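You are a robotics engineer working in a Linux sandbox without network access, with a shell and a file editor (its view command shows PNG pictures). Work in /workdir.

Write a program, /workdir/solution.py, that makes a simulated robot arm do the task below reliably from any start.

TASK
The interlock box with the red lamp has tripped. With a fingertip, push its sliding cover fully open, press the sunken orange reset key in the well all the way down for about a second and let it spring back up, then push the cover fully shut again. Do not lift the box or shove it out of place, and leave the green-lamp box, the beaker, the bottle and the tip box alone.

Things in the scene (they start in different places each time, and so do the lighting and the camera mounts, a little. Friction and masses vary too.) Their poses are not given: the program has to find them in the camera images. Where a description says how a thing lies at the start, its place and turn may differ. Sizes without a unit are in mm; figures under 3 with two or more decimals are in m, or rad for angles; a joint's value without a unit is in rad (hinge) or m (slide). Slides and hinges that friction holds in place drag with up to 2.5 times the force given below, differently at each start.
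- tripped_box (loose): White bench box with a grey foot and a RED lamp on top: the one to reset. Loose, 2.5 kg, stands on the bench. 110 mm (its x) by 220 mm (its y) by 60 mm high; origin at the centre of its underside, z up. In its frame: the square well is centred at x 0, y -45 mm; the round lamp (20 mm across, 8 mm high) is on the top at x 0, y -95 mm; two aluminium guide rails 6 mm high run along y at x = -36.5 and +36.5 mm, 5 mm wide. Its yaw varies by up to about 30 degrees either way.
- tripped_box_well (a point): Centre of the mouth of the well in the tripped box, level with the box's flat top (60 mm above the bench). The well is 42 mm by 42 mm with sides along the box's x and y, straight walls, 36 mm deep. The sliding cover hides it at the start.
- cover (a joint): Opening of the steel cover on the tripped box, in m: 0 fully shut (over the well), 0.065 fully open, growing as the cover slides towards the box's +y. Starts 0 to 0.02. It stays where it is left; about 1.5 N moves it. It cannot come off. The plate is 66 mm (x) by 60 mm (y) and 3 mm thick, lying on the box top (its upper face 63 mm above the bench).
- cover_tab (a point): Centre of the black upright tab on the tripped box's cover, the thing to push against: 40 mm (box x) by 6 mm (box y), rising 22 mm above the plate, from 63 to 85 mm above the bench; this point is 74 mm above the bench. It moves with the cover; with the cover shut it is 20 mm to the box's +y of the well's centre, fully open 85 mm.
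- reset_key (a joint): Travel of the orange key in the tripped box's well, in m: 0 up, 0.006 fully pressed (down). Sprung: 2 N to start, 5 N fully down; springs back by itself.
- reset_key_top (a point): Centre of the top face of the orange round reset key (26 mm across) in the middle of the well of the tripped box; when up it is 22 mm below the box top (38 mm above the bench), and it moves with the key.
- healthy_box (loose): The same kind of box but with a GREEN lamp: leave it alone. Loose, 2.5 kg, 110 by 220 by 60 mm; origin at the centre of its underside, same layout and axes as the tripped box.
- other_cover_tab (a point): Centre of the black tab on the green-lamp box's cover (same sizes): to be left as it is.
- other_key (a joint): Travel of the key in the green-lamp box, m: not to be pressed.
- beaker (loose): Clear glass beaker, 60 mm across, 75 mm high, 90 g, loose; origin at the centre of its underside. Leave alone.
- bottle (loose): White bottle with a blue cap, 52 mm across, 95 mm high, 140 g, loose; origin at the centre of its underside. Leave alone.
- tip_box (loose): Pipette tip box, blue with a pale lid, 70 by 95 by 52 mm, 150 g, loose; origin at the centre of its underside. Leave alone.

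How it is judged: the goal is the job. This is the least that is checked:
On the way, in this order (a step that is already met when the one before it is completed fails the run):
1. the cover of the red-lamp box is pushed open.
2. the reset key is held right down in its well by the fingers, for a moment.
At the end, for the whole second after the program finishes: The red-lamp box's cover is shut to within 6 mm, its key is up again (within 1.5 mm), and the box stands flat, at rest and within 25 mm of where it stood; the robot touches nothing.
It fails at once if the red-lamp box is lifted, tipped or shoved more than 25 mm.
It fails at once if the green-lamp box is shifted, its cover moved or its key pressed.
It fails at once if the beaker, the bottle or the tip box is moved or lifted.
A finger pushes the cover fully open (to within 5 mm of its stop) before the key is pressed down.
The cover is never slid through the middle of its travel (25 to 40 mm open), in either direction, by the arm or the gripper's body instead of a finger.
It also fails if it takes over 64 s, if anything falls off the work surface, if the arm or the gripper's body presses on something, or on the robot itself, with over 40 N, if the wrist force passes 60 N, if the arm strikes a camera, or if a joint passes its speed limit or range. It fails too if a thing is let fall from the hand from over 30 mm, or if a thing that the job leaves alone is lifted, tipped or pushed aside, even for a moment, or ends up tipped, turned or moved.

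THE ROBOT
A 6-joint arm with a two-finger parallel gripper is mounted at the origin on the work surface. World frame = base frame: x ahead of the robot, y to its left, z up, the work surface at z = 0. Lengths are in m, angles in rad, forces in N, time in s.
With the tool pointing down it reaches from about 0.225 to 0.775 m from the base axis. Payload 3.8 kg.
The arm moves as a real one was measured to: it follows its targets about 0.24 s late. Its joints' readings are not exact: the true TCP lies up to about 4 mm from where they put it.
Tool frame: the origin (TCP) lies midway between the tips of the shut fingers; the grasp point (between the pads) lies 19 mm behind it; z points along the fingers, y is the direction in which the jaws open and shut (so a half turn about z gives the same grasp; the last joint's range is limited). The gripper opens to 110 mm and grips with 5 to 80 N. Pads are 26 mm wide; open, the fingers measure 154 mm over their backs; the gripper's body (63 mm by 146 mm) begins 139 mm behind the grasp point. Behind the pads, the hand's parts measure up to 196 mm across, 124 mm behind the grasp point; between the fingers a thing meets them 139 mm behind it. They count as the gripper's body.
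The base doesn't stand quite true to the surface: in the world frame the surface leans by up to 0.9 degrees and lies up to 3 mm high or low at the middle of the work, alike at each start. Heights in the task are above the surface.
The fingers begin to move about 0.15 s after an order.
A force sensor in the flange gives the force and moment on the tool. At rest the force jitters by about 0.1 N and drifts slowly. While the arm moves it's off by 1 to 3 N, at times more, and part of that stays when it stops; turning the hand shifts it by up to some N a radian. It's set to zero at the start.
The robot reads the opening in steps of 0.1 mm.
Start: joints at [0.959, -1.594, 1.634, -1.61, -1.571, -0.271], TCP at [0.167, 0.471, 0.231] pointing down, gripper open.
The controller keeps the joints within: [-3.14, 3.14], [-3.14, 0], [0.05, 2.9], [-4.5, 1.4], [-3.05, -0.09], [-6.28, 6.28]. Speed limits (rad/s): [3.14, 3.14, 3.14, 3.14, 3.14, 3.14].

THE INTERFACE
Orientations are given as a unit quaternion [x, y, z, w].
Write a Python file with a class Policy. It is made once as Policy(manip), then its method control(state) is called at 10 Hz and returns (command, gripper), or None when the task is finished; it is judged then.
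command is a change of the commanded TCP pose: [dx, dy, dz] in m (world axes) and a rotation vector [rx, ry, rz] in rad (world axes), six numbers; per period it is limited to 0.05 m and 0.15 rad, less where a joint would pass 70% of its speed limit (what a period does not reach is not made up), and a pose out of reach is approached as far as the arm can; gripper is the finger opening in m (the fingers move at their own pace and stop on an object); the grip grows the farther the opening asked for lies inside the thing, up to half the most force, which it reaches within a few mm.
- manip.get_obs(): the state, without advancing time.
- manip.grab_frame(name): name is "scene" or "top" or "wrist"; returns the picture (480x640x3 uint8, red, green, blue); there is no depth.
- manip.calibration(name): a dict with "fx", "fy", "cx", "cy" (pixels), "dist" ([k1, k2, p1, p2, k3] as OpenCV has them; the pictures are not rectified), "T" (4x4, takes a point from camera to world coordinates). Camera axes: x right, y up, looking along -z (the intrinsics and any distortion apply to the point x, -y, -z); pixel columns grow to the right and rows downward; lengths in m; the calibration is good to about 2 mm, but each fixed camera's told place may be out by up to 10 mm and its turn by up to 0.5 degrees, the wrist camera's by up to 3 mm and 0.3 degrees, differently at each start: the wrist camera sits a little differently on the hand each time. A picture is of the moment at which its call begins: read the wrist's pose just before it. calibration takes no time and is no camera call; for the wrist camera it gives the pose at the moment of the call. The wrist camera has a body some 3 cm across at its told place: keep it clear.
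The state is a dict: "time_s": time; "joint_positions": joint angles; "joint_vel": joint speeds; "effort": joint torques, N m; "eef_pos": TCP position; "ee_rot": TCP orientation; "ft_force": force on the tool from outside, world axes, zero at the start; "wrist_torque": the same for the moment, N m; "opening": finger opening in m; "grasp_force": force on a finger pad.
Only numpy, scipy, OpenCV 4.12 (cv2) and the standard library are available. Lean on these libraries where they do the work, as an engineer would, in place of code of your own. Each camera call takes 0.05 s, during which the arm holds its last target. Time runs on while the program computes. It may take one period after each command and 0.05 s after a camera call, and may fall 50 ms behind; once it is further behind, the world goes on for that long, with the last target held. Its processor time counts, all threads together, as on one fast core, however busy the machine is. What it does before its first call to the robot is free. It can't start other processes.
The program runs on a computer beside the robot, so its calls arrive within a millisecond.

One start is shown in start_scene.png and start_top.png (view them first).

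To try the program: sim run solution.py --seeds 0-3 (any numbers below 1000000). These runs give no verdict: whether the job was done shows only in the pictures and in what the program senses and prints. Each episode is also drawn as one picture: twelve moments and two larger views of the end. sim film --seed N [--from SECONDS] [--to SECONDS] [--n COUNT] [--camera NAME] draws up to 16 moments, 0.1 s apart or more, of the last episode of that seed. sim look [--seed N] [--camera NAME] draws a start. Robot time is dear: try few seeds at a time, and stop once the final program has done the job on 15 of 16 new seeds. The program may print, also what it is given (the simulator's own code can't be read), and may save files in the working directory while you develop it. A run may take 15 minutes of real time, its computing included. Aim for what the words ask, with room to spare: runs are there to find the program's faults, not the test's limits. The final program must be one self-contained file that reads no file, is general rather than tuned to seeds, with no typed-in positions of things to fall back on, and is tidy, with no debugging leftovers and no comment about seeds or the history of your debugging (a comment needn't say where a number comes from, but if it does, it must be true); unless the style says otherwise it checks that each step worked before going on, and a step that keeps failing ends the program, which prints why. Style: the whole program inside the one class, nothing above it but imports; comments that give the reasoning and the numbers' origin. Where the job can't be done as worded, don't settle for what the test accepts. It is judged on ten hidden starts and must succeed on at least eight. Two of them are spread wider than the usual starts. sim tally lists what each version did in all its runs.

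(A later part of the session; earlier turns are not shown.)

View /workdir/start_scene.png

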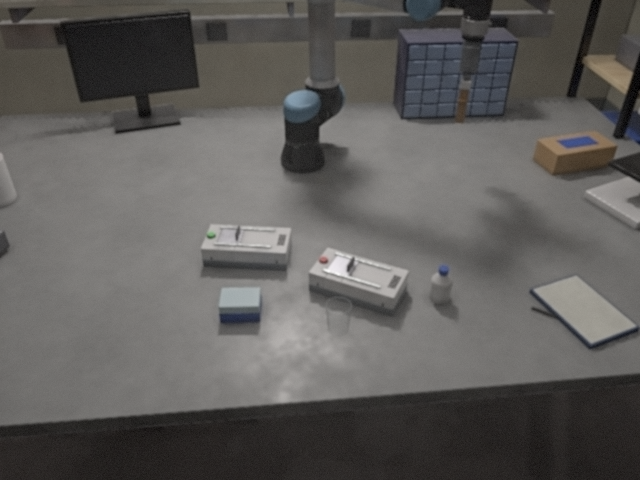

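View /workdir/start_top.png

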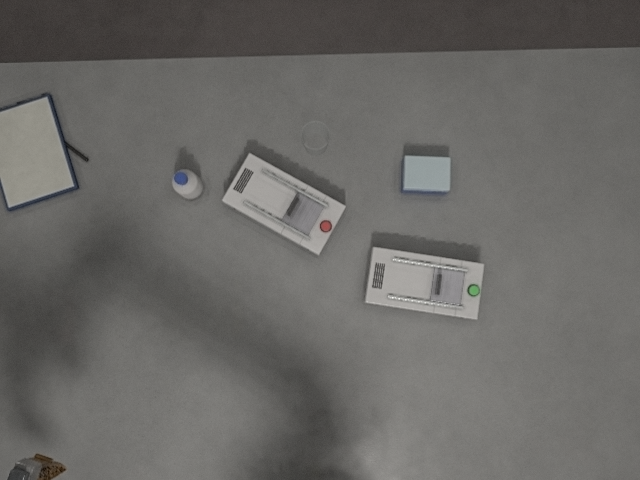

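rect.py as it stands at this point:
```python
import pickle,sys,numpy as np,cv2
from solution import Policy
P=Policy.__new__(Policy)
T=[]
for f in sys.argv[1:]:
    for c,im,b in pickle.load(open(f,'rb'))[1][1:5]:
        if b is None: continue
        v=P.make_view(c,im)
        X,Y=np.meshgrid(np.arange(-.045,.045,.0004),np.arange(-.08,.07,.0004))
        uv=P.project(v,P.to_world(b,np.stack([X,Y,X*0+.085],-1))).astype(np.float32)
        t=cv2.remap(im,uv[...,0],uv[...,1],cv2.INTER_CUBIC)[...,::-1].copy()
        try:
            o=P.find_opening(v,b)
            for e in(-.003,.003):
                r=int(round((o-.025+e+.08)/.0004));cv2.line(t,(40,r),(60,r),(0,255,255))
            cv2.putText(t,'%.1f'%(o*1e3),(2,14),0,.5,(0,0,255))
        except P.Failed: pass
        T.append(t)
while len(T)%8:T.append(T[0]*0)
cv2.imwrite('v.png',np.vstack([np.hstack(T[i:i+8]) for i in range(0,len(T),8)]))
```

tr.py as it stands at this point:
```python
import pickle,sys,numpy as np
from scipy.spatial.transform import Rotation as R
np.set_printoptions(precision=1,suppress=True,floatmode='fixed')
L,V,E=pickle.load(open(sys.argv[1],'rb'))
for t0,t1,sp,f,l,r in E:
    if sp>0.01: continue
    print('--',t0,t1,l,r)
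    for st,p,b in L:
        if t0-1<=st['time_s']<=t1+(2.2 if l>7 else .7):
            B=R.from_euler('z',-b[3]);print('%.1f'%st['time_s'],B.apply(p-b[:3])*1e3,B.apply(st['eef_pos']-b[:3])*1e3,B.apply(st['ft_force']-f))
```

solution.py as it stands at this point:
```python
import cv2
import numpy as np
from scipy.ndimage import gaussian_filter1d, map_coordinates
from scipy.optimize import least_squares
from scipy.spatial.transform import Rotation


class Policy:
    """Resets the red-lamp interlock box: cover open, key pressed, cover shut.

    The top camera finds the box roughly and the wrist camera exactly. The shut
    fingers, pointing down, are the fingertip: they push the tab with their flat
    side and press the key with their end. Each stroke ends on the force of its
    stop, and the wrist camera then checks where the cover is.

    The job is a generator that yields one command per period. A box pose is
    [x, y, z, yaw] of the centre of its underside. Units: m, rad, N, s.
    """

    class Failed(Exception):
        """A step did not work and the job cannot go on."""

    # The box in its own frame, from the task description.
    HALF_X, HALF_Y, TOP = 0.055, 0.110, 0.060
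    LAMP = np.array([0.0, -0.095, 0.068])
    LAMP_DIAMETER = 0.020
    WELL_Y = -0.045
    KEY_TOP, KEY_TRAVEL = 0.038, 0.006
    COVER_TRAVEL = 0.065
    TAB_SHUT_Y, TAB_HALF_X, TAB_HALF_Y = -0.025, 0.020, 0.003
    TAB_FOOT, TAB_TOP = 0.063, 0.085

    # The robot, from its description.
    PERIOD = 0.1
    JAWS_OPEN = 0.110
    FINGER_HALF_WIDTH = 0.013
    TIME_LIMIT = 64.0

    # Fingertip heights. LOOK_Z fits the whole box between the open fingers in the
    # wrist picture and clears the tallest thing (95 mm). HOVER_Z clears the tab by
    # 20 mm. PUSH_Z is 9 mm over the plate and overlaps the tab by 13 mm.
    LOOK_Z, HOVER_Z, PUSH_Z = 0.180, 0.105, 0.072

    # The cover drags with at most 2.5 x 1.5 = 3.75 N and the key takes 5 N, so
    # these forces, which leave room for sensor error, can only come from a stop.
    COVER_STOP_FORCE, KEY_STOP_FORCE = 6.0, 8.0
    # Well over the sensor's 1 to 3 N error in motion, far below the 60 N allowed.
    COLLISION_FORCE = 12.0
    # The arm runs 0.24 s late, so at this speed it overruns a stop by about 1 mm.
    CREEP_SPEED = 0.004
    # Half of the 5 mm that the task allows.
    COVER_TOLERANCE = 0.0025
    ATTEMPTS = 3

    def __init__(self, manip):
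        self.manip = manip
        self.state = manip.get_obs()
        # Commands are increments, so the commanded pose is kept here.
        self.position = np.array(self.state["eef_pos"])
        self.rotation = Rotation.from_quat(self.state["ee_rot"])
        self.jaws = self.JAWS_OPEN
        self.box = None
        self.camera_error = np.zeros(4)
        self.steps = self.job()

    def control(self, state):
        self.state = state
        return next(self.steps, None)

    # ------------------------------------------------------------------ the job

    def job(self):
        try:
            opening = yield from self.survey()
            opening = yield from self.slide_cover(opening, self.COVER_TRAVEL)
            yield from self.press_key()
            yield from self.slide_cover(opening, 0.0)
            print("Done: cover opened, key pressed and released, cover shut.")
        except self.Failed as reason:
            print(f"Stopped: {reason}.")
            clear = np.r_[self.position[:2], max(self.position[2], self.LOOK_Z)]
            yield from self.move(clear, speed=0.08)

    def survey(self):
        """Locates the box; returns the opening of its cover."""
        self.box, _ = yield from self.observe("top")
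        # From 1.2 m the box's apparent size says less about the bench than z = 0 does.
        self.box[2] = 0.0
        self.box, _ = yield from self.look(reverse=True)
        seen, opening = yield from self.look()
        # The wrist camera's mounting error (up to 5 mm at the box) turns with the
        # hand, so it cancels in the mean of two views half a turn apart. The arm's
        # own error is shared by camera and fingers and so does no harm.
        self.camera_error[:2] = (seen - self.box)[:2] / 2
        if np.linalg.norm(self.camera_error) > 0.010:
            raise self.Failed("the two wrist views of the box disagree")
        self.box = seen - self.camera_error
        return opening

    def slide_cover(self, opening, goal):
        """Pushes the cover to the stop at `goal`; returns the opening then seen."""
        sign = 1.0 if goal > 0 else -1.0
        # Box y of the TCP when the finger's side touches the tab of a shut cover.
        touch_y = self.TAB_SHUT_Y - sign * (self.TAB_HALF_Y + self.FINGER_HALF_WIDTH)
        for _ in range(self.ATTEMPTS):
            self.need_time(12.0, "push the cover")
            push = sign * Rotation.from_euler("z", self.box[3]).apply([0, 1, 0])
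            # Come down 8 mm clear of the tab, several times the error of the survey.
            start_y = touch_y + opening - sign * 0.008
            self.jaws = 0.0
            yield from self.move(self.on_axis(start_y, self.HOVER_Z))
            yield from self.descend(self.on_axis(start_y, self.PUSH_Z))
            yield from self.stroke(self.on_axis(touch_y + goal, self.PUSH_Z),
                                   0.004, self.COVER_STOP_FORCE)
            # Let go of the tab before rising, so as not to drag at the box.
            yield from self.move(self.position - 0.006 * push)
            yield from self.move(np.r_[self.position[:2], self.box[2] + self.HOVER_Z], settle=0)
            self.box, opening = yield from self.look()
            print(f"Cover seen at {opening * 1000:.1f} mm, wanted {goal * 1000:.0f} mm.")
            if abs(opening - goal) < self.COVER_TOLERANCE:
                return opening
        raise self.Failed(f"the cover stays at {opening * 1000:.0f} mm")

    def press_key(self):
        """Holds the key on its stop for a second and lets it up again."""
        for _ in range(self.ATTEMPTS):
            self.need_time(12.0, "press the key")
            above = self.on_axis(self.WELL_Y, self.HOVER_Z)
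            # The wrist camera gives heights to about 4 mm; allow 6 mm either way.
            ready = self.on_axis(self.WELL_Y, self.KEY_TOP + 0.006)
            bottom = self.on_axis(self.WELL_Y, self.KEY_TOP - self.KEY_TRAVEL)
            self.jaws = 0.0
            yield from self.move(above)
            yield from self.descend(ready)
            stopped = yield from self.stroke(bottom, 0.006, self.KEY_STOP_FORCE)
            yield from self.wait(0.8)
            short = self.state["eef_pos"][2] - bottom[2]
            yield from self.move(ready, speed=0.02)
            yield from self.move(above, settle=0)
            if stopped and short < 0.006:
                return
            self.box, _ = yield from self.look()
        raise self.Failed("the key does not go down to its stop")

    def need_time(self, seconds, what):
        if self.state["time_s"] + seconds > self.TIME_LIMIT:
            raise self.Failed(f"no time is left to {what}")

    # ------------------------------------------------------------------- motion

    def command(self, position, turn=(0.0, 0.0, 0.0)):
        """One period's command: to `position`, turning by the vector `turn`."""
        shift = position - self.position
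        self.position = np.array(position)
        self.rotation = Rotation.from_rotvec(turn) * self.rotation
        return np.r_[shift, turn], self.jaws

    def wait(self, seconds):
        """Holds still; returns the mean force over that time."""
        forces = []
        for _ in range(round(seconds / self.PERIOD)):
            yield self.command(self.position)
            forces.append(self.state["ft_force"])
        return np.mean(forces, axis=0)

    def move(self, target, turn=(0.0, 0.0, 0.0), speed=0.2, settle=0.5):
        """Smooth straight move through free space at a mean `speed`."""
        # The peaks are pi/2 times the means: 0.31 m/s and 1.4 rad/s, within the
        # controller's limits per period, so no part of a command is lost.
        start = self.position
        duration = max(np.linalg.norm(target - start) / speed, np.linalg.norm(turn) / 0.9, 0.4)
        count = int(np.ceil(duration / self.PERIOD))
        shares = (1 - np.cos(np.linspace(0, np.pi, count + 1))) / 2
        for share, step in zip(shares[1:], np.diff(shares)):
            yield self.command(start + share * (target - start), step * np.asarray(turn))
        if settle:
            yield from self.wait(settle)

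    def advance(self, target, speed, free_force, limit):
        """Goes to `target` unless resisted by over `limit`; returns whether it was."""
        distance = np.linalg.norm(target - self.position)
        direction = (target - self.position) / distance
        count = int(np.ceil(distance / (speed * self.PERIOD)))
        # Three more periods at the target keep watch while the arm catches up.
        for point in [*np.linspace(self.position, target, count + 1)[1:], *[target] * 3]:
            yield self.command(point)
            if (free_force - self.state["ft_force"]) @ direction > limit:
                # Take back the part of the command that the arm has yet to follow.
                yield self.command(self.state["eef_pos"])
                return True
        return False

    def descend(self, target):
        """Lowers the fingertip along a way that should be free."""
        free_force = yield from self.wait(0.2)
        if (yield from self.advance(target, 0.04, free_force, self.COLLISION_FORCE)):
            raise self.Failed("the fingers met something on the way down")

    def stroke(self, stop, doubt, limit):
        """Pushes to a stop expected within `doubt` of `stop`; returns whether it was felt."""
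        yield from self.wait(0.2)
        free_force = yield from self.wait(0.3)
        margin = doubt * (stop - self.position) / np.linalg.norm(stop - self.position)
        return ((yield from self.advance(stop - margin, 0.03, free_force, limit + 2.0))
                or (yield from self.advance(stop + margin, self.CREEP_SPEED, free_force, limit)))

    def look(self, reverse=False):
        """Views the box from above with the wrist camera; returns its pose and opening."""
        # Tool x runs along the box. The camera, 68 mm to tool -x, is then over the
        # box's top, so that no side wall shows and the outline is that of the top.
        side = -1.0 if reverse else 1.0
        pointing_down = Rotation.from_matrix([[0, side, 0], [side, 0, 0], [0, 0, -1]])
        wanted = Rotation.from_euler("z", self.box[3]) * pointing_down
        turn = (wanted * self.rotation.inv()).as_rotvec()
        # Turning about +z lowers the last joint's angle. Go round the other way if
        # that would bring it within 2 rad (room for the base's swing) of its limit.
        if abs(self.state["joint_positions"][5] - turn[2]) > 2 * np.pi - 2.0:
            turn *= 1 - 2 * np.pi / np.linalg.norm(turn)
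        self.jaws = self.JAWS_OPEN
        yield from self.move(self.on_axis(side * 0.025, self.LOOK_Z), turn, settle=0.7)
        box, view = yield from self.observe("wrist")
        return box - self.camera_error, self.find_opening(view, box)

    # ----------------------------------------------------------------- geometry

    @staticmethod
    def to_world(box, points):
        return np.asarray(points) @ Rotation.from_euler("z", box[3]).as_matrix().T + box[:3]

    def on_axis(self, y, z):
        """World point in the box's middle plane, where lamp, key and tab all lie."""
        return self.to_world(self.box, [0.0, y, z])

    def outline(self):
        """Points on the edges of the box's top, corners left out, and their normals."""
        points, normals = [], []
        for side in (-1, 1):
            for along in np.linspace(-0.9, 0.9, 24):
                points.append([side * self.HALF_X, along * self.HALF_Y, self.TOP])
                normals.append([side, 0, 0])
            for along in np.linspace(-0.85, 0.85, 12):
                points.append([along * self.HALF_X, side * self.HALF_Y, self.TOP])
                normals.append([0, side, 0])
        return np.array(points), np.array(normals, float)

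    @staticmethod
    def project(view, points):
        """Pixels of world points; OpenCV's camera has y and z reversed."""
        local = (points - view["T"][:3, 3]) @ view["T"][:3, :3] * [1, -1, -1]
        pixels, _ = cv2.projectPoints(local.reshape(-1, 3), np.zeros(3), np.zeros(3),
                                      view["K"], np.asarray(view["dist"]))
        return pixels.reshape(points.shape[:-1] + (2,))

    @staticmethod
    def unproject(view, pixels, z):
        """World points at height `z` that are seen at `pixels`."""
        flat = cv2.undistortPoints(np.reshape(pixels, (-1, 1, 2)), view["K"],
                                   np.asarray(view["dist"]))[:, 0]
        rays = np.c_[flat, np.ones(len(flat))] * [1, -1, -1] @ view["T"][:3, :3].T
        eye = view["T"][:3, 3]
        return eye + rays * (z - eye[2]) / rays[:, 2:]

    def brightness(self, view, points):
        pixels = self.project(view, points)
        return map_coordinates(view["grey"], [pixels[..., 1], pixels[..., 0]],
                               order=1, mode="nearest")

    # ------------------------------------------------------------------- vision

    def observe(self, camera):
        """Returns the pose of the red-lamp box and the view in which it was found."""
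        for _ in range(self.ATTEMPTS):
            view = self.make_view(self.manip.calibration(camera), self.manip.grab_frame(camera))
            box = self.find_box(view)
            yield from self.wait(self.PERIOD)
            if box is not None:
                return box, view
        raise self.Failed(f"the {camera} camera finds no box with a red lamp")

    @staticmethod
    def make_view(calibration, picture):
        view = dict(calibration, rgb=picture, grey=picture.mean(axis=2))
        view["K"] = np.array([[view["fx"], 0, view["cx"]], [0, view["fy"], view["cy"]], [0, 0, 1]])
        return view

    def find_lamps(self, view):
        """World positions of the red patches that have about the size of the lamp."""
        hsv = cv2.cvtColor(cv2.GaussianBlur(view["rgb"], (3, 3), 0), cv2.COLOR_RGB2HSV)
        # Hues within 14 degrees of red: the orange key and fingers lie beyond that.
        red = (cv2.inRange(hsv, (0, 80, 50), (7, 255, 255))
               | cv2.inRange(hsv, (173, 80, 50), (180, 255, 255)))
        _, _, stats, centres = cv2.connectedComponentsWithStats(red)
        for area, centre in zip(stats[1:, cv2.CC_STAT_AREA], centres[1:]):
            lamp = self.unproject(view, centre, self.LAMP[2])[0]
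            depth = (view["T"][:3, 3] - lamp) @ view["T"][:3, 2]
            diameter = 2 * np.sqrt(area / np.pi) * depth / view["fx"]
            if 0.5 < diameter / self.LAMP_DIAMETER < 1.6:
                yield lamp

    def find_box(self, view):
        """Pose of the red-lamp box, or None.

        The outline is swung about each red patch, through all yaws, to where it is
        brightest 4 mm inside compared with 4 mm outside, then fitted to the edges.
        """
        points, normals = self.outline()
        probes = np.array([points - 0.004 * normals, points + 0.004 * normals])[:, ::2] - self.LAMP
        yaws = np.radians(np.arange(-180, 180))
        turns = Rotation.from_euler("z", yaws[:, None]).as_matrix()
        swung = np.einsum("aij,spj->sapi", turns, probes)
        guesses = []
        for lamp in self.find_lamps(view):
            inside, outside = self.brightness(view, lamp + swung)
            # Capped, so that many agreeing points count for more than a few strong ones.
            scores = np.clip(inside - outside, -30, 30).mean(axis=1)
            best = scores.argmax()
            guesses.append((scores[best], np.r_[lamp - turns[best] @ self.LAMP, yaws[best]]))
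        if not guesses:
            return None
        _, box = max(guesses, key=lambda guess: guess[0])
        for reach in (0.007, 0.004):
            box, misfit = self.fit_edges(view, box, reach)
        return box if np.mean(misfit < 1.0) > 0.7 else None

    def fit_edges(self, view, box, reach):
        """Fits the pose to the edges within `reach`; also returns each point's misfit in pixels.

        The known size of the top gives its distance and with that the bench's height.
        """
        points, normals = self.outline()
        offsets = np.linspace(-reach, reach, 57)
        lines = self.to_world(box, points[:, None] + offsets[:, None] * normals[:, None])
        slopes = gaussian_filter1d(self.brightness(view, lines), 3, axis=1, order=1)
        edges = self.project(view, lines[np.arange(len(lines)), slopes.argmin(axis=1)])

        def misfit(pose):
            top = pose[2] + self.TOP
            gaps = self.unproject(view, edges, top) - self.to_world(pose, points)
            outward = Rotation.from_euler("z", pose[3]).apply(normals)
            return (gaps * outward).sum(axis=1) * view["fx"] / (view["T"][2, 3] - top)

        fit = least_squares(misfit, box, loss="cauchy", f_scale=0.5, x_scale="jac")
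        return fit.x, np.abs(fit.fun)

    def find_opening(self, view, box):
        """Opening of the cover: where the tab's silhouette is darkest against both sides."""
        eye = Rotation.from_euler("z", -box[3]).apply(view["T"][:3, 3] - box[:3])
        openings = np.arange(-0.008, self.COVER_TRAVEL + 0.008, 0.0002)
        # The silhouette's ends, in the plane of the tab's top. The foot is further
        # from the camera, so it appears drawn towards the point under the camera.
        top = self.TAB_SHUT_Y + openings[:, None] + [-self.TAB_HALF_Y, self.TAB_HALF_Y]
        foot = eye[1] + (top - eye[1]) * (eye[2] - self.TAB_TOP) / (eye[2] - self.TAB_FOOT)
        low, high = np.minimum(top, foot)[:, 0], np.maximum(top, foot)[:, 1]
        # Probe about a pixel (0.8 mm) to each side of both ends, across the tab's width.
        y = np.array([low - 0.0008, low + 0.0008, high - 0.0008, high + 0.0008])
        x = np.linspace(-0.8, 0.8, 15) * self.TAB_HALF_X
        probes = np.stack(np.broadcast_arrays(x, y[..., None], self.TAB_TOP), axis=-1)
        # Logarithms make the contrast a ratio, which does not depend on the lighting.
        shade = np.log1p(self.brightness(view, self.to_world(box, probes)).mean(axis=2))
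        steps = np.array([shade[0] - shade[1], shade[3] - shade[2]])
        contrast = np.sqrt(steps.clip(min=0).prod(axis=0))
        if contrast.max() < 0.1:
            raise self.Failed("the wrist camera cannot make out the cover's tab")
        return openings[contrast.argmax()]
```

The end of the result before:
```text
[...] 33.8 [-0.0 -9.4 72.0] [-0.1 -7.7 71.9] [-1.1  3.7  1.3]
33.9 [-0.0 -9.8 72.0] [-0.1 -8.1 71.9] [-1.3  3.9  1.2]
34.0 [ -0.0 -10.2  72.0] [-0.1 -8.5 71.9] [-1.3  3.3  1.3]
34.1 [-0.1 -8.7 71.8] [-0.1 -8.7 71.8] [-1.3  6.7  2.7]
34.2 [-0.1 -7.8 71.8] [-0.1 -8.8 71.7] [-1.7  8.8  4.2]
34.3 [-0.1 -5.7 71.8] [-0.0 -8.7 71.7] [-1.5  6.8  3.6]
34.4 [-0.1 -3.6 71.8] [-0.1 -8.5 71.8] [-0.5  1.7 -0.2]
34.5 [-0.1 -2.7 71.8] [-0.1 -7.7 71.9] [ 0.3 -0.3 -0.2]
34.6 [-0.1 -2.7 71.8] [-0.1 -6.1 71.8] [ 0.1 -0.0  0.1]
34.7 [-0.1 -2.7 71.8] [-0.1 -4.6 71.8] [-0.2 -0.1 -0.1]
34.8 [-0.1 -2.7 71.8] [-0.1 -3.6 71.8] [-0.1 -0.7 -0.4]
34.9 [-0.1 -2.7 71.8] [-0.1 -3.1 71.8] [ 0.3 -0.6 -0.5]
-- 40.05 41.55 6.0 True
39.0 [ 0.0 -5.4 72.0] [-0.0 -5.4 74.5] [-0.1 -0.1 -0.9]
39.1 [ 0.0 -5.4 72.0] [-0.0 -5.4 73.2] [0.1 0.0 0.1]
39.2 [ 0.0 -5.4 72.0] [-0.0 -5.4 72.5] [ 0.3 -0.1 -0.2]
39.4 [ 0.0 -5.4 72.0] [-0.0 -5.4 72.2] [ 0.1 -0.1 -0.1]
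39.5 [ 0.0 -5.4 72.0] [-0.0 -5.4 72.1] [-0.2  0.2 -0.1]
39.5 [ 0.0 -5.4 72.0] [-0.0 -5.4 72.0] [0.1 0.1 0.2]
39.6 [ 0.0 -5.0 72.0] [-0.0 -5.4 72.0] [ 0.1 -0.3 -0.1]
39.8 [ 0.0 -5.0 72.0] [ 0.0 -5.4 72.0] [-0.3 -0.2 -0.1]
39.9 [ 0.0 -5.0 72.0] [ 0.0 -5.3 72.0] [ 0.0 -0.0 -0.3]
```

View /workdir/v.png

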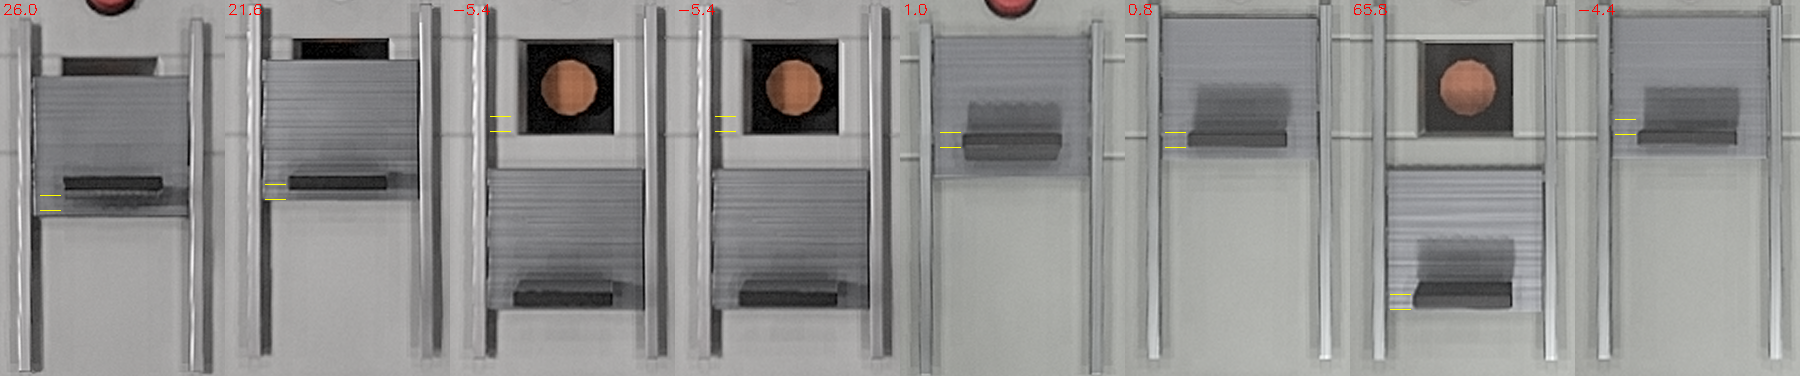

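```bash
cd /workdir; python3 - <<'E'
s=open('solution.py').read()
def between(a,b,new):
    global s
    i=s.index(a); j=s.index(b,i) if b else len(s)
    s=s[:i]+new+s[j:]
def rep(a,b):
    global s
    assert s.count(a)==1,a
    s=s.replace(a,b)
rep('''stop, and the wrist camera then checks where the cover is.
''','''stop, and counts only if that stop was where the box's geometry puts it.
''')
rep('''    TAB_SHUT_Y, TAB_HALF_X, TAB_HALF_Y = -0.025, 0.020, 0.003
    TAB_FOOT, TAB_TOP = 0.063, 0.085
''','''    TAB_SHUT_Y, TAB_HALF_Y = -0.025, 0.003
''')
rep('''    # Well over the sensor's 1 to 3 N error in motion, far below the 60 N allowed.
    COLLISION_FORCE = 12.0
''','''    # More than the cover's drag and the sensor's 1 to 3 N error in motion together.
    COLLISION_FORCE = 10.0
''')
rep('''    # Half of the 5 mm that the task allows.
    COVER_TOLERANCE = 0.0025
''','''    # The 5 mm that the task allows, less 2 mm for the error of the survey.
    COVER_TOLERANCE = 0.003
    # The wrist camera's place is good to 3 mm; heights are trusted to twice that.
    HEIGHT_DOUBT = 0.006
''')
rep('''        self.box = None
''','''        self.free_force = np.zeros(3)
        self.box = None
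''')
between('    def job(self):','    def need_time','''    def job(self):
        try:
            yield from self.survey()
            yield from self.slide_cover(0.0, self.COVER_TRAVEL)
            yield from self.press_key()
            yield from self.slide_cover(self.COVER_TRAVEL, 0.0)
            print("Done: cover opened, key pressed and released, cover shut.")
        except self.Failed as reason:
            print(f"Stopped: {reason}.")
            clear = np.r_[self.position[:2], max(self.position[2], self.LOOK_Z)]
            yield from self.move(clear, speed=0.08)

    def survey(self):
        """Locates the box relative to the fingers."""
        self.box = yield from self.observe("top", self.guess_box)
        self.box = yield from self.look(reverse=True)
        seen = yield from self.look()
        # The wrist camera's mounting error (3 mm and 0.3 degrees, so some 5 mm at
        # the box) turns with the hand and cancels in the mean of two views half a
        # turn apart. The arm's own error is shared by camera and fingers.
        self.camera_error[:2] = (seen - self.box)[:2] / 2
        if np.linalg.norm(self.camera_error) > 0.010:
            raise self.Failed("the two wrist views of the box disagree")
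        self.box = seen - self.camera_error

    def slide_cover(self, start, goal):
        """Pushes the cover from the stop at opening `start` to the one at `goal`.

        Sweeping the whole travel catches the tab wherever it stands.
        """
        sign = np.sign(goal - start)
        # Box y of the TCP when the finger's side touches the tab of a shut cover.
        touch_y = self.TAB_SHUT_Y - sign * (self.TAB_HALF_Y + self.FINGER_HALF_WIDTH)
        # Come down 8 mm clear of the tab, several times the error of the survey.
        start_y = touch_y + start - sign * 0.008
        for _ in range(self.ATTEMPTS):
            self.need_time("push the cover")
            self.jaws = 0.0
            yield from self.move(self.on_axis(start_y, self.HOVER_Z))
            yield from self.descend(self.on_axis(start_y, self.PUSH_Z))
            # Creep from 4 mm before the stop, twice the error of the survey.
            yield from self.stroke(self.on_axis(touch_y + goal, self.PUSH_Z),
                                   0.004, self.COVER_STOP_FORCE)
            reached = np.array(self.state["eef_pos"])
            # Back 6 mm off the tab before rising, so as not to drag at the box.
            clear_y = self.box_y(reached) - sign * 0.006
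            yield from self.move(self.on_axis(clear_y, self.PUSH_Z))
            yield from self.move(self.on_axis(clear_y, self.HOVER_Z), settle=0)
            # Measure the box anew: had it slid, that would pass for cover travel.
            self.box = yield from self.look()
            opening = self.box_y(reached) - touch_y
            print(f"Cover pushed to {opening * 1000:.1f} mm; its stop is at {goal * 1000:.0f} mm.")
            if abs(opening - goal) < self.COVER_TOLERANCE:
                return
        raise self.Failed("the push does not end at the cover's stop")

    def press_key(self):
        """Holds the key on its stop for a second and lets it up again."""
        for _ in range(self.ATTEMPTS):
            self.need_time("press the key")
            above = self.on_axis(self.WELL_Y, self.HOVER_Z)
            ready = self.on_axis(self.WELL_Y, self.KEY_TOP + self.HEIGHT_DOUBT)
            bottom = self.on_axis(self.WELL_Y, self.KEY_TOP - self.KEY_TRAVEL)
            self.jaws = 0.0
            yield from self.move(above)
            yield from self.descend(ready)
            stopped = yield from self.stroke(bottom, self.HEIGHT_DOUBT, self.KEY_STOP_FORCE)
            force = (yield from self.hold_key()) if stopped else 0.0
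            miss = self.state["eef_pos"][2] - bottom[2]
            # Slowly at first, so that the key rides up with the finger.
            yield from self.move(ready, speed=0.02, settle=0)
            yield from self.move(above, speed=0.1, settle=0.3)
            print(f"Key held with {force:.1f} N, {miss * 1000:+.1f} mm from its expected stop.")
            # Its spring alone gives 5 N; 1.5 N more is allowed for sensor error.
            if force > 6.5 and abs(miss) < self.HEIGHT_DOUBT:
                return
            self.box = yield from self.look()
        raise self.Failed("the key does not go down to its stop")

    def hold_key(self):
        """Keeps the key on its stop; returns the force with which it was held."""
        forces = []
        # Eight periods and the arm's delay make a second.
        for _ in range(8):
            forces.append(self.resistance([0, 0, -1]))
            # The stop measured some 15 N/mm, so 0.01 mm/N corrects a sixth of the
            # error per period, which is slow enough to be stable despite the delay.
            rise = 1e-5 * (forces[-1] - (self.KEY_STOP_FORCE + 2.0))
            yield self.command(self.position + [0, 0, rise])
        return np.median(forces)

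''')
between('    def need_time','    # ----------------','''    def need_time(self, what):
        """An attempt takes up to 11 s; one that cannot be finished is not begun."""
        if self.state["time_s"] + 11.0 > self.TIME_LIMIT:
            raise self.Failed(f"no time is left to {what}")

''')
between('    def wait(self','    def move(','''    def wait(self, seconds):
        for _ in range(round(seconds / self.PERIOD)):
            yield self.command(self.position)

    def tare(self):
        """Notes the force at rest and out of contact, as every move shifts the sensor's zero."""
        forces = []
        for _ in range(3):
            yield self.command(self.position)
            forces.append(self.state["ft_force"])
        self.free_force = np.mean(forces, axis=0)

    def resistance(self, direction):
        """The force that opposes a motion along `direction`."""
        return (self.free_force - self.state["ft_force"]) @ direction

''')
rep('''        if settle:
            yield from self.wait(settle)
''','''        yield from self.wait(settle)
''')
rep('speed, free_force, limit):','speed, limit):')
rep('if (free_force - self.state["ft_force"]) @ direction > limit:','if self.resistance(direction) > limit:')
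between('    def descend','    # ----------------','''    def descend(self, target):
        """Lowers the fingertip along a way that should be free."""
        yield from self.tare()
        if (yield from self.advance(target, 0.04, self.COLLISION_FORCE)):
            raise self.Failed("the fingers met something on the way down")
        yield from self.wait(0.2)

    def stroke(self, stop, doubt, limit):
        """Pushes to a stop expected within `doubt` of `stop`; returns whether one was felt."""
        yield from self.tare()
        direction = (stop - self.position) / np.linalg.norm(stop - self.position)
        if (yield from self.advance(stop - doubt * direction, 0.03, self.COLLISION_FORCE)):
            return True
        # What resists now is drag and sensor error; the stop must stand out from it.
        limit = max(limit, self.resistance(direction) + 2.5)
        return (yield from self.advance(stop + doubt * direction, self.CREEP_SPEED, limit))

    def turn_to(self, rotation):
        """Rotation vector that turns the downward-pointing hand to `rotation`."""
        turn = (rotation * self.rotation.inv()).as_rotvec()
        # Turning about +z lowers the last joint's angle. A large turn goes round the
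        # other way if it would end within 2 rad (room for the base's swing) of a limit.
        angle = abs(turn[2])
        if angle > np.pi / 2 and abs(self.state["joint_positions"][5] - turn[2]) > 2 * np.pi - 2.0:
            turn *= 1 - 2 * np.pi / np.linalg.norm(turn)
        return turn

    def look(self, reverse=False):
        """Views the box from above with the wrist camera; returns its pose."""
        # Tool x runs along the box. The camera, 68 mm to tool -x, is then over the
        # box's top, so that no side wall shows and the outline is that of the top.
        side = -1.0 if reverse else 1.0
        pointing_down = Rotation.from_matrix([[0, side, 0], [side, 0, 0], [0, 0, -1]])
        rotation = Rotation.from_euler("z", self.box[3]) * pointing_down
        target = self.on_axis(side * 0.025, self.LOOK_Z)
        self.jaws = self.JAWS_OPEN
        for _ in range(self.ATTEMPTS):
            yield from self.move(target, self.turn_to(rotation), settle=0.7)
            actual = Rotation.from_quat(self.state["ee_rot"])
            if (np.linalg.norm(self.state["eef_pos"] - target) < 0.001
                    and (actual * rotation.inv()).magnitude() < 0.01):
                return (yield from self.observe("wrist", self.measure_box)) - self.camera_error
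            # The controller dropped part of the move: go on from where the arm is.
            self.position, self.rotation = np.array(self.state["eef_pos"]), actual
        raise self.Failed("the arm cannot reach the place above the box")

''')
rep('''        # The peaks are pi/2 times the means: 0.31 m/s and 1.4 rad/s, within the
        # controller's limits per period, so no part of a command is lost.
''','''        # The peaks are pi/2 times the means, at most 0.31 m/s and 1.4 rad/s, which
        # is within the controller's 0.05 m and 0.15 rad per period.
''')
rep('''    def outline(self):''','''    def box_y(self, point):
        """How far along the box a world point lies."""
        return Rotation.from_euler("z", -self.box[3]).apply(point - self.box[:3])[1]

    def outline(self):''')
between('    def observe','    @staticmethod\n    def make_view','''    def observe(self, camera, locate):
        """Returns the pose of the box that `locate` finds in a picture from `camera`."""
        for _ in range(self.ATTEMPTS):
            view = self.make_view(self.manip.calibration(camera), self.manip.grab_frame(camera))
            box = locate(view)
            yield from self.wait(self.PERIOD)
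            if box is not None:
                return box
        raise self.Failed(f"the {camera} camera finds no box with a red lamp")

''')
between('    def find_box','        points, normals = self.outline()','''    def guess_box(self, view):
        """Rough pose of the red-lamp box, taking the bench to be at z = 0, or None.

        The outline is swung about each red patch, through all yaws, to where the
        brightness 4 mm inside it differs most from that 4 mm outside.
        """
''')
between('            # Capped, so','    def fit_edges','''            # Unsigned, as glare can make the bench brighter than the box. Capped, so
            # that many agreeing points count for more than a few strong ones.
            scores = np.abs(inside - outside).clip(max=30).mean(axis=1)
            best = scores.argmax()
            guesses.append((scores[best], np.r_[lamp - turns[best] @ self.LAMP, yaws[best]]))
        return max(guesses, key=lambda guess: guess[0])[1] if guesses else None

    def measure_box(self, view):
        """Exact pose of the red-lamp box, or None unless most of its outline fits to a pixel."""
        box = self.guess_box(view)
        if box is None:
            return None
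        # The second, narrower search leaves out the lamp's rim near the box's end.
        for reach in (0.007, 0.002):
            box, misfit = self.fit_edges(view, box, reach)
        return box if np.mean(misfit < 1.0) > 0.7 else None

''')
rep('''        edges = self.project(view, lines[np.arange(len(lines)), slopes.argmin(axis=1)])''','''        edges = self.project(view, lines[np.arange(len(lines)), np.abs(slopes).argmax(axis=1)])''')
between('\n    def find_opening',None,'')
open('solution.py','w').write(s)
E
cat > tail.txt <<'E'

import pickle,time
Base=Policy
class Policy(Base):
    def __init__(s,m):
        super().__init__(m); s.L=[];s.V=[];s.E=[];s.mf=[]
        np.set_printoptions(precision=1,suppress=True)
    def observe(s,cam,loc):
        def f(v):
            b=loc(v); s.V.append(({k:v[k] for k in('fx','fy','cx','cy','dist','T')},v['rgb'],b))
            print('t %.1f box'%s.state['time_s'],None if b is None else b*[1e3,1e3,1e3,57.296],s.mf[-1:]); return b
        return (yield from super().observe(cam,f))
    def fit_edges(s,*a):
        r=super().fit_edges(*a); s.mf.append(round(float(np.mean(r[1]<1)),2)); return r
    def advance(s,t,sp,l):
        t0=s.state['time_s']; r=yield from super().advance(t,sp,l); s.E.append((t0,s.state['time_s'],sp,s.free_force,l,r)); return r
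    def control(s,st):
        r=super().control(st)
        s.L.append((st,s.position.copy(),None if s.box is None else s.box.copy()))
        if r is None:
            fn='data/run_%d.pkl'%int(time.time()*1000);print('camerr',s.camera_error*1e3,[int(e[-1]) for e in s.E],fn)
            pickle.dump((s.L,s.V,s.E),open(fn,'wb'))
        return r
E
cat > off.py <<'E'
import pickle,glob,numpy as np,cv2
from solution import Policy
np.set_printoptions(precision=1,suppress=True)
P=Policy.__new__(Policy);k=np.array([1e3,1e3,1e3,57.3])
for f in sorted(glob.glob('data/run*')):
    for i,(c,im,b) in enumerate(pickle.load(open(f,'rb'))[1]):
        v=P.make_view(c,im);print(i,(P.guess_box(v)-b)*k,(P.measure_box(v)-b)*k if i else '')
c=pickle.load(open(glob.glob('data/start*')[0],'rb'))['top'][0];T=[]
for f in open('looks.txt').read().split()[1::2]:
    im=cv2.imread(f);v=P.make_view(c,im[...,::-1].copy());b=P.guess_box(v)
    if b is not None:
        for p in P.project(v,P.to_world(b,P.outline()[0])):cv2.circle(im,tuple(int(round(x)) for x in p),2,(0,255,255),-1)
    cv2.putText(im,str(len(list(P.find_lamps(v)))),(90,110),0,1,(0,0,255),2)
    T.append(cv2.resize(im[60:460,80:600],None,fx=.6,fy=.6,interpolation=cv2.INTER_AREA))
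cv2.imwrite('v.png',np.vstack([np.hstack(T[i:i+6]) for i in range(0,30,6)]))
E
for i in $(seq 2 31); do sim look --seed $i --camera top; done > looks.txt; python3 off.py
```

View /workdir/v.png

```text
0 [ 0.5 -0.4  0.  -0.1] 
1 [ 0.5  1.3 -1.2  0.2] [ 0. -0.  0. -0.]
2 [ 0.4 -1.2 -1.5 -0.9] [-0.1 -0.   0.1 -0. ]
3 [ 0.5 -1.2 -1.7 -0.9] [-0.1 -0.   0.1  0. ]
4 [ 0.5 -1.2 -1.8 -0.9] [-0.1 -0.   0.2  0. ]
5 [ 0.5 -1.2 -1.9 -0.9] [-0.  -0.   0.1  0. ]
0 [-1.3  0.3  0.   0.7] 
1 [-0.9  2.  -0.4 -0.6] [ 0.   0.   0.2 -0. ]
2 [-0.5 -0.5  0.4  0.4] [-0. -0. -0.  0.]
3 [-0.6 -0.4  0.3  0.3] [-0.  -0.   0.1  0. ]
4 [-0.6 -0.5  0.5  0.4] [-0. -0.  0.  0.]
5 [ 0.5  0.8  0.3 -0.6] [ 0.1 -0.1 -0.  -0. ]
6 [-0.7 -0.4  0.4  0.4] [ 0.1 -0.2  0.1 -0. ]
```

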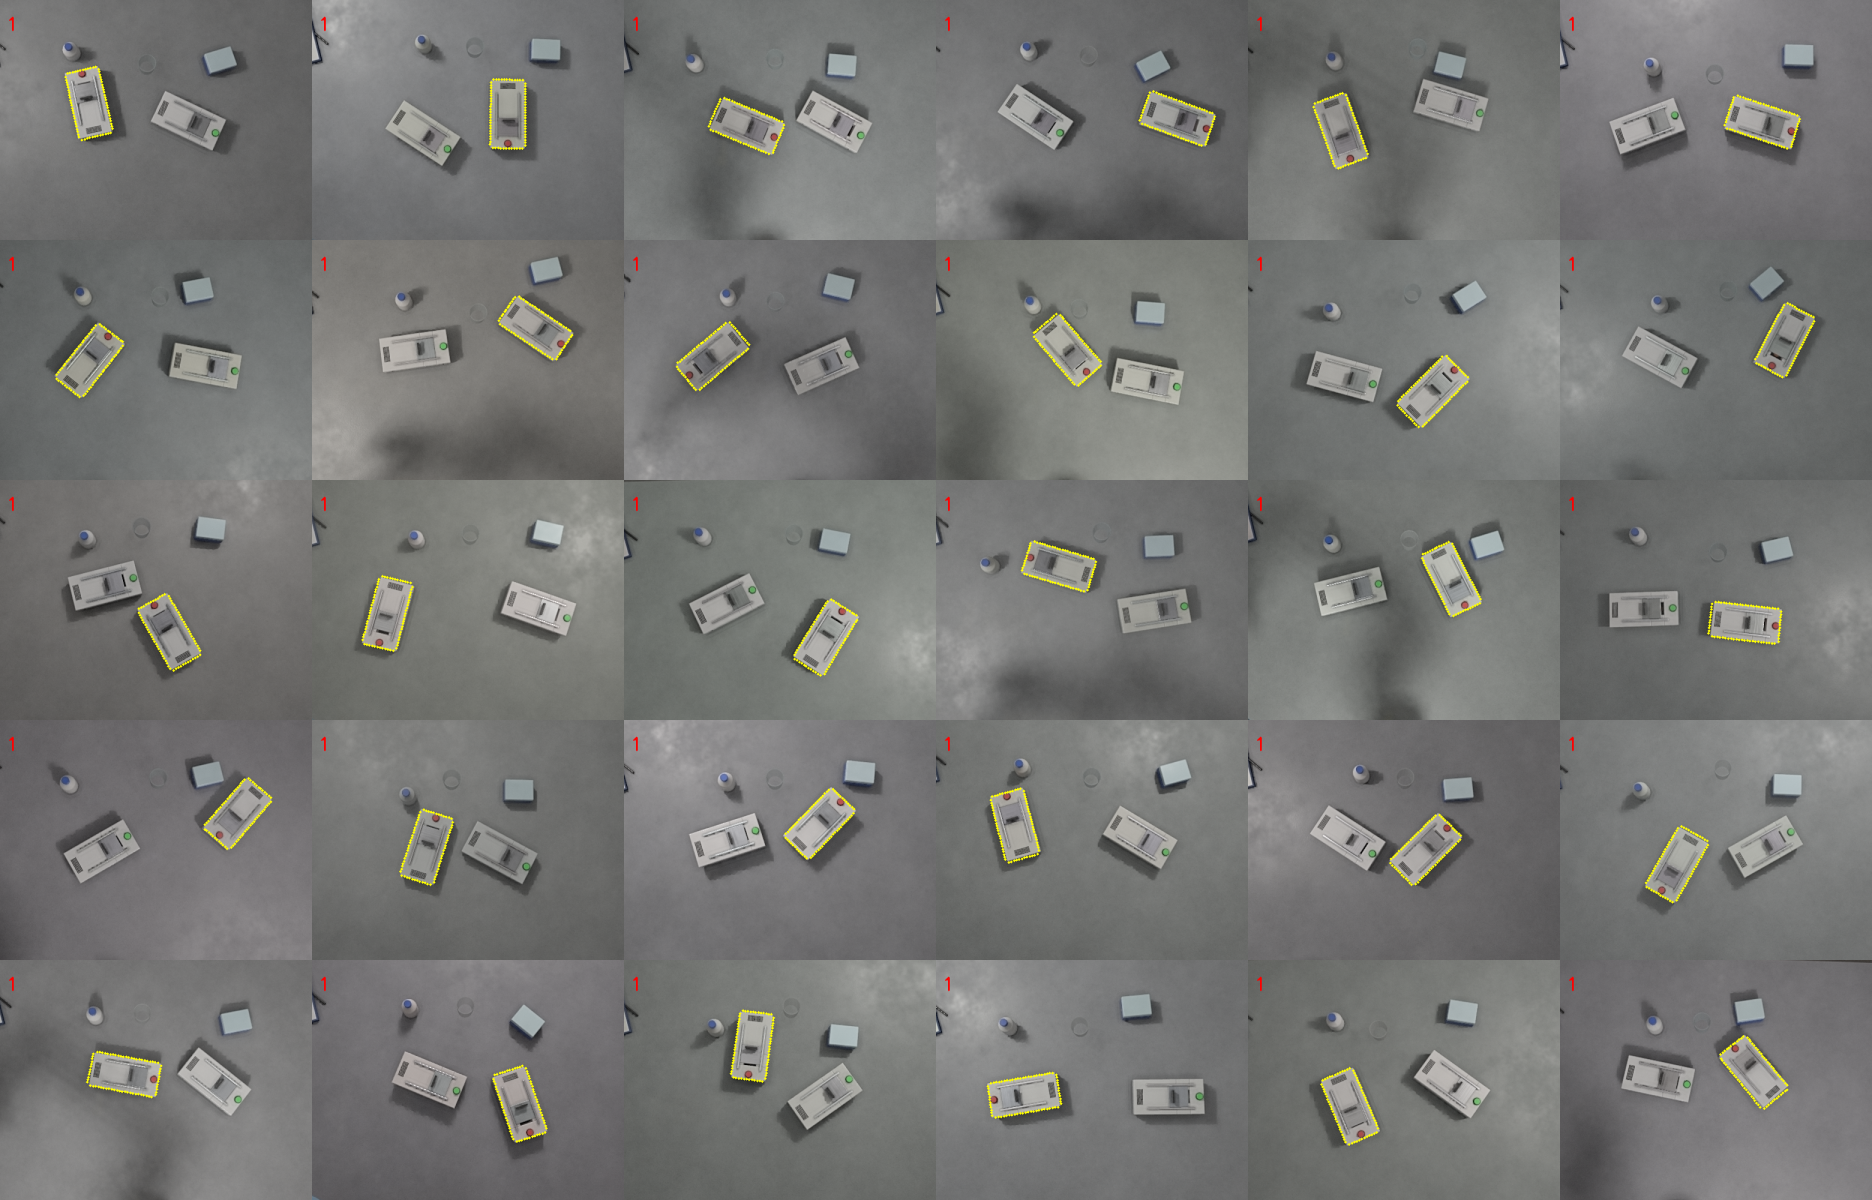

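```bash
cd /workdir; python3 - <<'E'
s=open('solution.py').read()
s=s.replace('''        offsets = np.linspace(-reach, reach, 57)
''','''        # Profiles across the edges in 0.2 mm steps, smoothed over a pixel (0.8 mm).
        offsets = np.linspace(-0.009, 0.009, 91)
''').replace('''lines), 3, axis=1, order=1)
''','''lines), 4, axis=1, order=1)
        slopes[:, np.abs(offsets) > reach] = 0.0
''')
open('solution.py','w').write(s)
E
cat > rect.py <<'E'
import pickle,sys,numpy as np,cv2
from solution import Policy
P=Policy.__new__(Policy)
T=[]
for f in sys.argv[1:]:
    V=pickle.load(open(f,'rb'))[1]
    for (c,im,b),o in((V[3],.065),(V[-1],0)):
        v=P.make_view(c,im)
        X,Y=np.meshgrid(np.arange(-.045,.045,.0004),np.arange(-.08,.06,.0004))
        uv=P.project(v,P.to_world(b,np.stack([X,Y,X*0+.085],-1))).astype(np.float32)
        t=cv2.remap(im,uv[...,0],uv[...,1],cv2.INTER_CUBIC)[...,::-1].copy()
        for e in(-.003,.003):
            r=int(round((o-.025+e+.08)/.0004));cv2.line(t,(40,r),(60,r),(0,255,255))
        T.append(t)
while len(T)%8:T.append(T[0]*0)
cv2.imwrite('v.png',np.vstack([np.hstack(T[i:i+8]) for i in range(0,len(T),8)]))
E
mkdir -p old; mv data/run* old; cat solution.py tail.txt > dev.py; for s in 10 17 20 29; do sim run dev.py --seeds $s; done; python3 rect.py data/run*; python3 tr.py $(ls data/run*|tail -1) | sed -n 55,85p
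```

View /workdir/v.png

```text
seed 10: ran (37.55 s)
  peaks (forces smoothed over 0.04 s; joint_speed as a share of its limit): {'wrist_N': 13.32, 'joint_speed': 0.43}
  printed:
    t 0.0 box [ 525.5  194.2    0.  -140. ] []
    t 3.2 box [ 528.6  200.6   -1.4 -138.8] [0.99]
    t 7.6 box [ 528.2  191.7   -1.  -138.8] [0.99]
    t 17.4 box [ 528.5  191.4   -1.  -138.8] [0.99]
    Cover pushed to 64.8 mm; its stop is at 65 mm.
    Key held with 7.0 N, +1.5 mm from its expected stop.
    t 36.1 box [ 528.1  191.7   -1.1 -138.8] [1.0]
    Cover pushed to -1.3 mm; its stop is at 0 mm.
    Done: cover opened, key pressed and released, cover shut.
    camerr [-0.2 -4.5  0.   0. ] [0, 0, 1, 0, 0, 1, 0, 0, 1] data/run_1799187964048.pkl
seed 10 drawn, picture: /workdir/pics/film_6_10.png
1 run
seed 17: ran (53.05 s)
  peaks (forces smoothed over 0.04 s; joint_speed as a share of its limit): {'wrist_N': 12.08, 'joint_speed': 0.45}
  printed:
    t 0.0 box [633.  120.2   0.  165. ] []
    t 4.3 box [645.8 114.2   3.2 164.2] [0.97]
    t 8.7 box [644.7 114.4   3.1 164.3] [0.97]
    t 18.8 box [644.5 114.    2.9 164.2] [0.97]
    Cover pushed to 65.7 mm; its stop is at 65 mm.
    Key held with 5.2 N, -1.2 mm from its expected stop.
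    t 29.4 box [644.5 114.    3.  164.3] [0.97]
    Key held with 5.4 N, -1.3 mm from its expected stop.
    t 40.0 box [644.5 114.    3.  164.2] [0.97]
    Key held with 6.2 N, -1.3 mm from its expected stop.
    t 50.7 box [644.5 114.    3.1 164.3] [0.97]
    Stopped: the key does not go down to its stop.
    camerr [-0.6  0.1  0.   0. ] [0, 0, 1, 0, 0, 1, 0, 0, 1, 0, 0, 1] data/run_1799187982084.pkl
seed 17 drawn, picture: /workdir/pics/film_7_17.png
1 run
seed 20: ran (40.75 s)
  peaks (forces smoothed over 0.04 s; joint_speed as a share of its limit): {'wrist_N': 13.57, 'joint_speed': 0.44}
  printed:
    t 0.0 box [ 615.4 -304.5    0.  -132. ] []
    t 5.2 box [ 618.4 -294.7    1.3 -131.1] [0.97]
    t 9.6 box [ 620.6 -298.6    1.6 -131.1] [0.99]
    t 19.4 box [ 621.1 -299.     1.6 -131.1] [1.0]
    Cover pushed to 64.6 mm; its stop is at 65 mm.
    Key held with 6.7 N, -1.1 mm from its expected stop.
    t 39.3 box [ 619.2 -297.6    1.4 -131.1] [0.99]
    Cover pushed to -1.1 mm; its stop is at 0 mm.
    Done: cover opened, key pressed and released, cover shut.
    camerr [ 1.1 -2.   0.   0. ] [0, 0, 1, 0, 0, 1, 0, 0, 0] data/run_1799187994944.pkl
seed 20 drawn, picture: /workdir/pics/film_8_20.png
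1 run
seed 29: ran (49.6 s)
  peaks (forces smoothed over 0.04 s; joint_speed as a share of its limit): {'wrist_N': 13.43, 'joint_speed': 0.44}
  printed:
    t 0.0 box [ 497.   221.8    0.  -172. ] []
    t 3.9 box [ 503.4  230.4    1.7 -171. ] [0.97]
    t 8.3 box [ 503.1  224.1    1.6 -171.1] [1.0]
    t 18.2 box [ 503.2  223.6    1.8 -171. ] [1.0]
    Cover pushed to 65.4 mm; its stop is at 65 mm.
    Key held with 5.9 N, -1.2 mm from its expected stop.
    t 28.8 box [ 503.3  223.5    1.6 -171. ] [1.0]
    Key held with 6.6 N, -1.0 mm from its expected stop.
    t 48.1 box [ 503.1  224.     1.8 -171. ] [1.0]
    Cover pushed to -0.9 mm; its stop is at 0 mm.
    Done: cover opened, key pressed and released, cover shut.
    camerr [-0.2 -3.2  0.   0. ] [0, 0, 1, 0, 0, 1, 0, 0, 1, 0, 0, 1] data/run_1799188010050.pkl
seed 29 drawn, picture: /workdir/pics/film_9_29.png
1 run
23.4 [ -0.0 -45.0  34.8] [ -0.1 -45.0  36.3] [0.7 0.1 2.5]
23.5 [ -0.0 -45.0  34.4] [ -0.1 -45.0  35.9] [0.9 0.2 2.0]
23.6 [ -0.0 -45.0  34.0] [ -0.1 -45.0  35.5] [0.8 0.4 2.5]
23.7 [ -0.0 -45.0  33.6] [ -0.1 -45.0  35.1] [ 0.9 -0.0  2.5]
23.8 [ -0.0 -45.0  33.2] [ -0.1 -45.0  34.7] [0.7 0.3 3.1]
23.9 [ -0.0 -45.0  32.8] [ -0.1 -45.0  34.4] [0.9 0.1 3.6]
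24.0 [ -0.0 -45.0  32.4] [ -0.1 -45.0  34.0] [1.1 0.2 3.7]
24.1 [ -0.0 -45.0  32.0] [ -0.1 -45.0  33.6] [1.5 0.5 4.0]
24.2 [ -0.0 -45.0  31.6] [ -0.1 -45.0  33.2] [1.1 0.4 4.0]
24.3 [ -0.0 -45.0  31.2] [ -0.1 -45.0  32.8] [1.1 0.0 4.1]
24.4 [ -0.0 -45.0  30.8] [ -0.1 -45.0  32.4] [1.3 0.7 4.4]
24.5 [ -0.0 -45.0  30.4] [ -0.1 -45.0  32.0] [ 1.3 -0.2  4.7]
24.6 [ -0.0 -45.0  30.0] [ -0.2 -45.0  31.6] [1.5 0.3 4.9]
24.7 [ -0.0 -45.0  29.6] [ -0.2 -45.0  31.3] [ 1.7 -0.0  4.7]
24.8 [ -0.0 -45.0  29.2] [ -0.2 -45.0  30.9] [1.9 0.6 5.0]
24.9 [ -0.2 -45.0  30.6] [ -0.2 -45.0  30.6] [2.5 0.4 9.0]
25.0 [ -0.2 -45.0  30.6] [ -0.3 -45.0  30.4] [ 3.7  0.5 11.6]
25.1 [ -0.2 -45.0  30.6] [ -0.3 -45.0  30.6] [3.2 1.0 9.6]
25.2 [ -0.2 -45.0  30.6] [ -0.3 -45.0  30.7] [2.7 0.7 7.4]
25.3 [ -0.2 -45.0  30.6] [ -0.3 -45.0  30.8] [2.8 0.5 5.9]
25.4 [ -0.2 -45.0  30.5] [ -0.3 -45.0  30.9] [2.3 0.3 5.5]
25.5 [ -0.2 -45.0  30.5] [ -0.3 -45.0  30.9] [2.6 0.8 5.2]
25.6 [ -0.2 -45.0  30.4] [ -0.3 -45.0  30.9] [2.5 0.5 5.4]
25.7 [ -0.2 -45.0  30.4] [ -0.3 -45.0  30.8] [2.4 0.7 5.9]
25.8 [ -0.2 -45.0  31.1] [ -0.3 -45.0  30.8] [2.5 0.6 6.1]
25.9 [ -0.2 -45.0  32.9] [ -0.3 -45.0  30.8] [2.5 0.7 6.5]
26.0 [ -0.2 -45.0  35.7] [ -0.3 -45.0  30.9] [2.0 0.5 4.8]
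26.1 [ -0.1 -45.0  38.7] [ -0.2 -45.0  31.7] [1.8 0.9 4.6]
26.2 [ -0.0 -45.0  41.4] [ -0.2 -45.0  33.2] [1.9 0.7 3.9]
26.3 [ -0.0 -45.0  43.3] [ -0.2 -45.0  35.4] [ 1.4 -0.4  2.5]
26.4 [ -0.0 -45.0  44.0] [ -0.1 -45.0  37.9] [-0.3 -0.5 -0.4]
```

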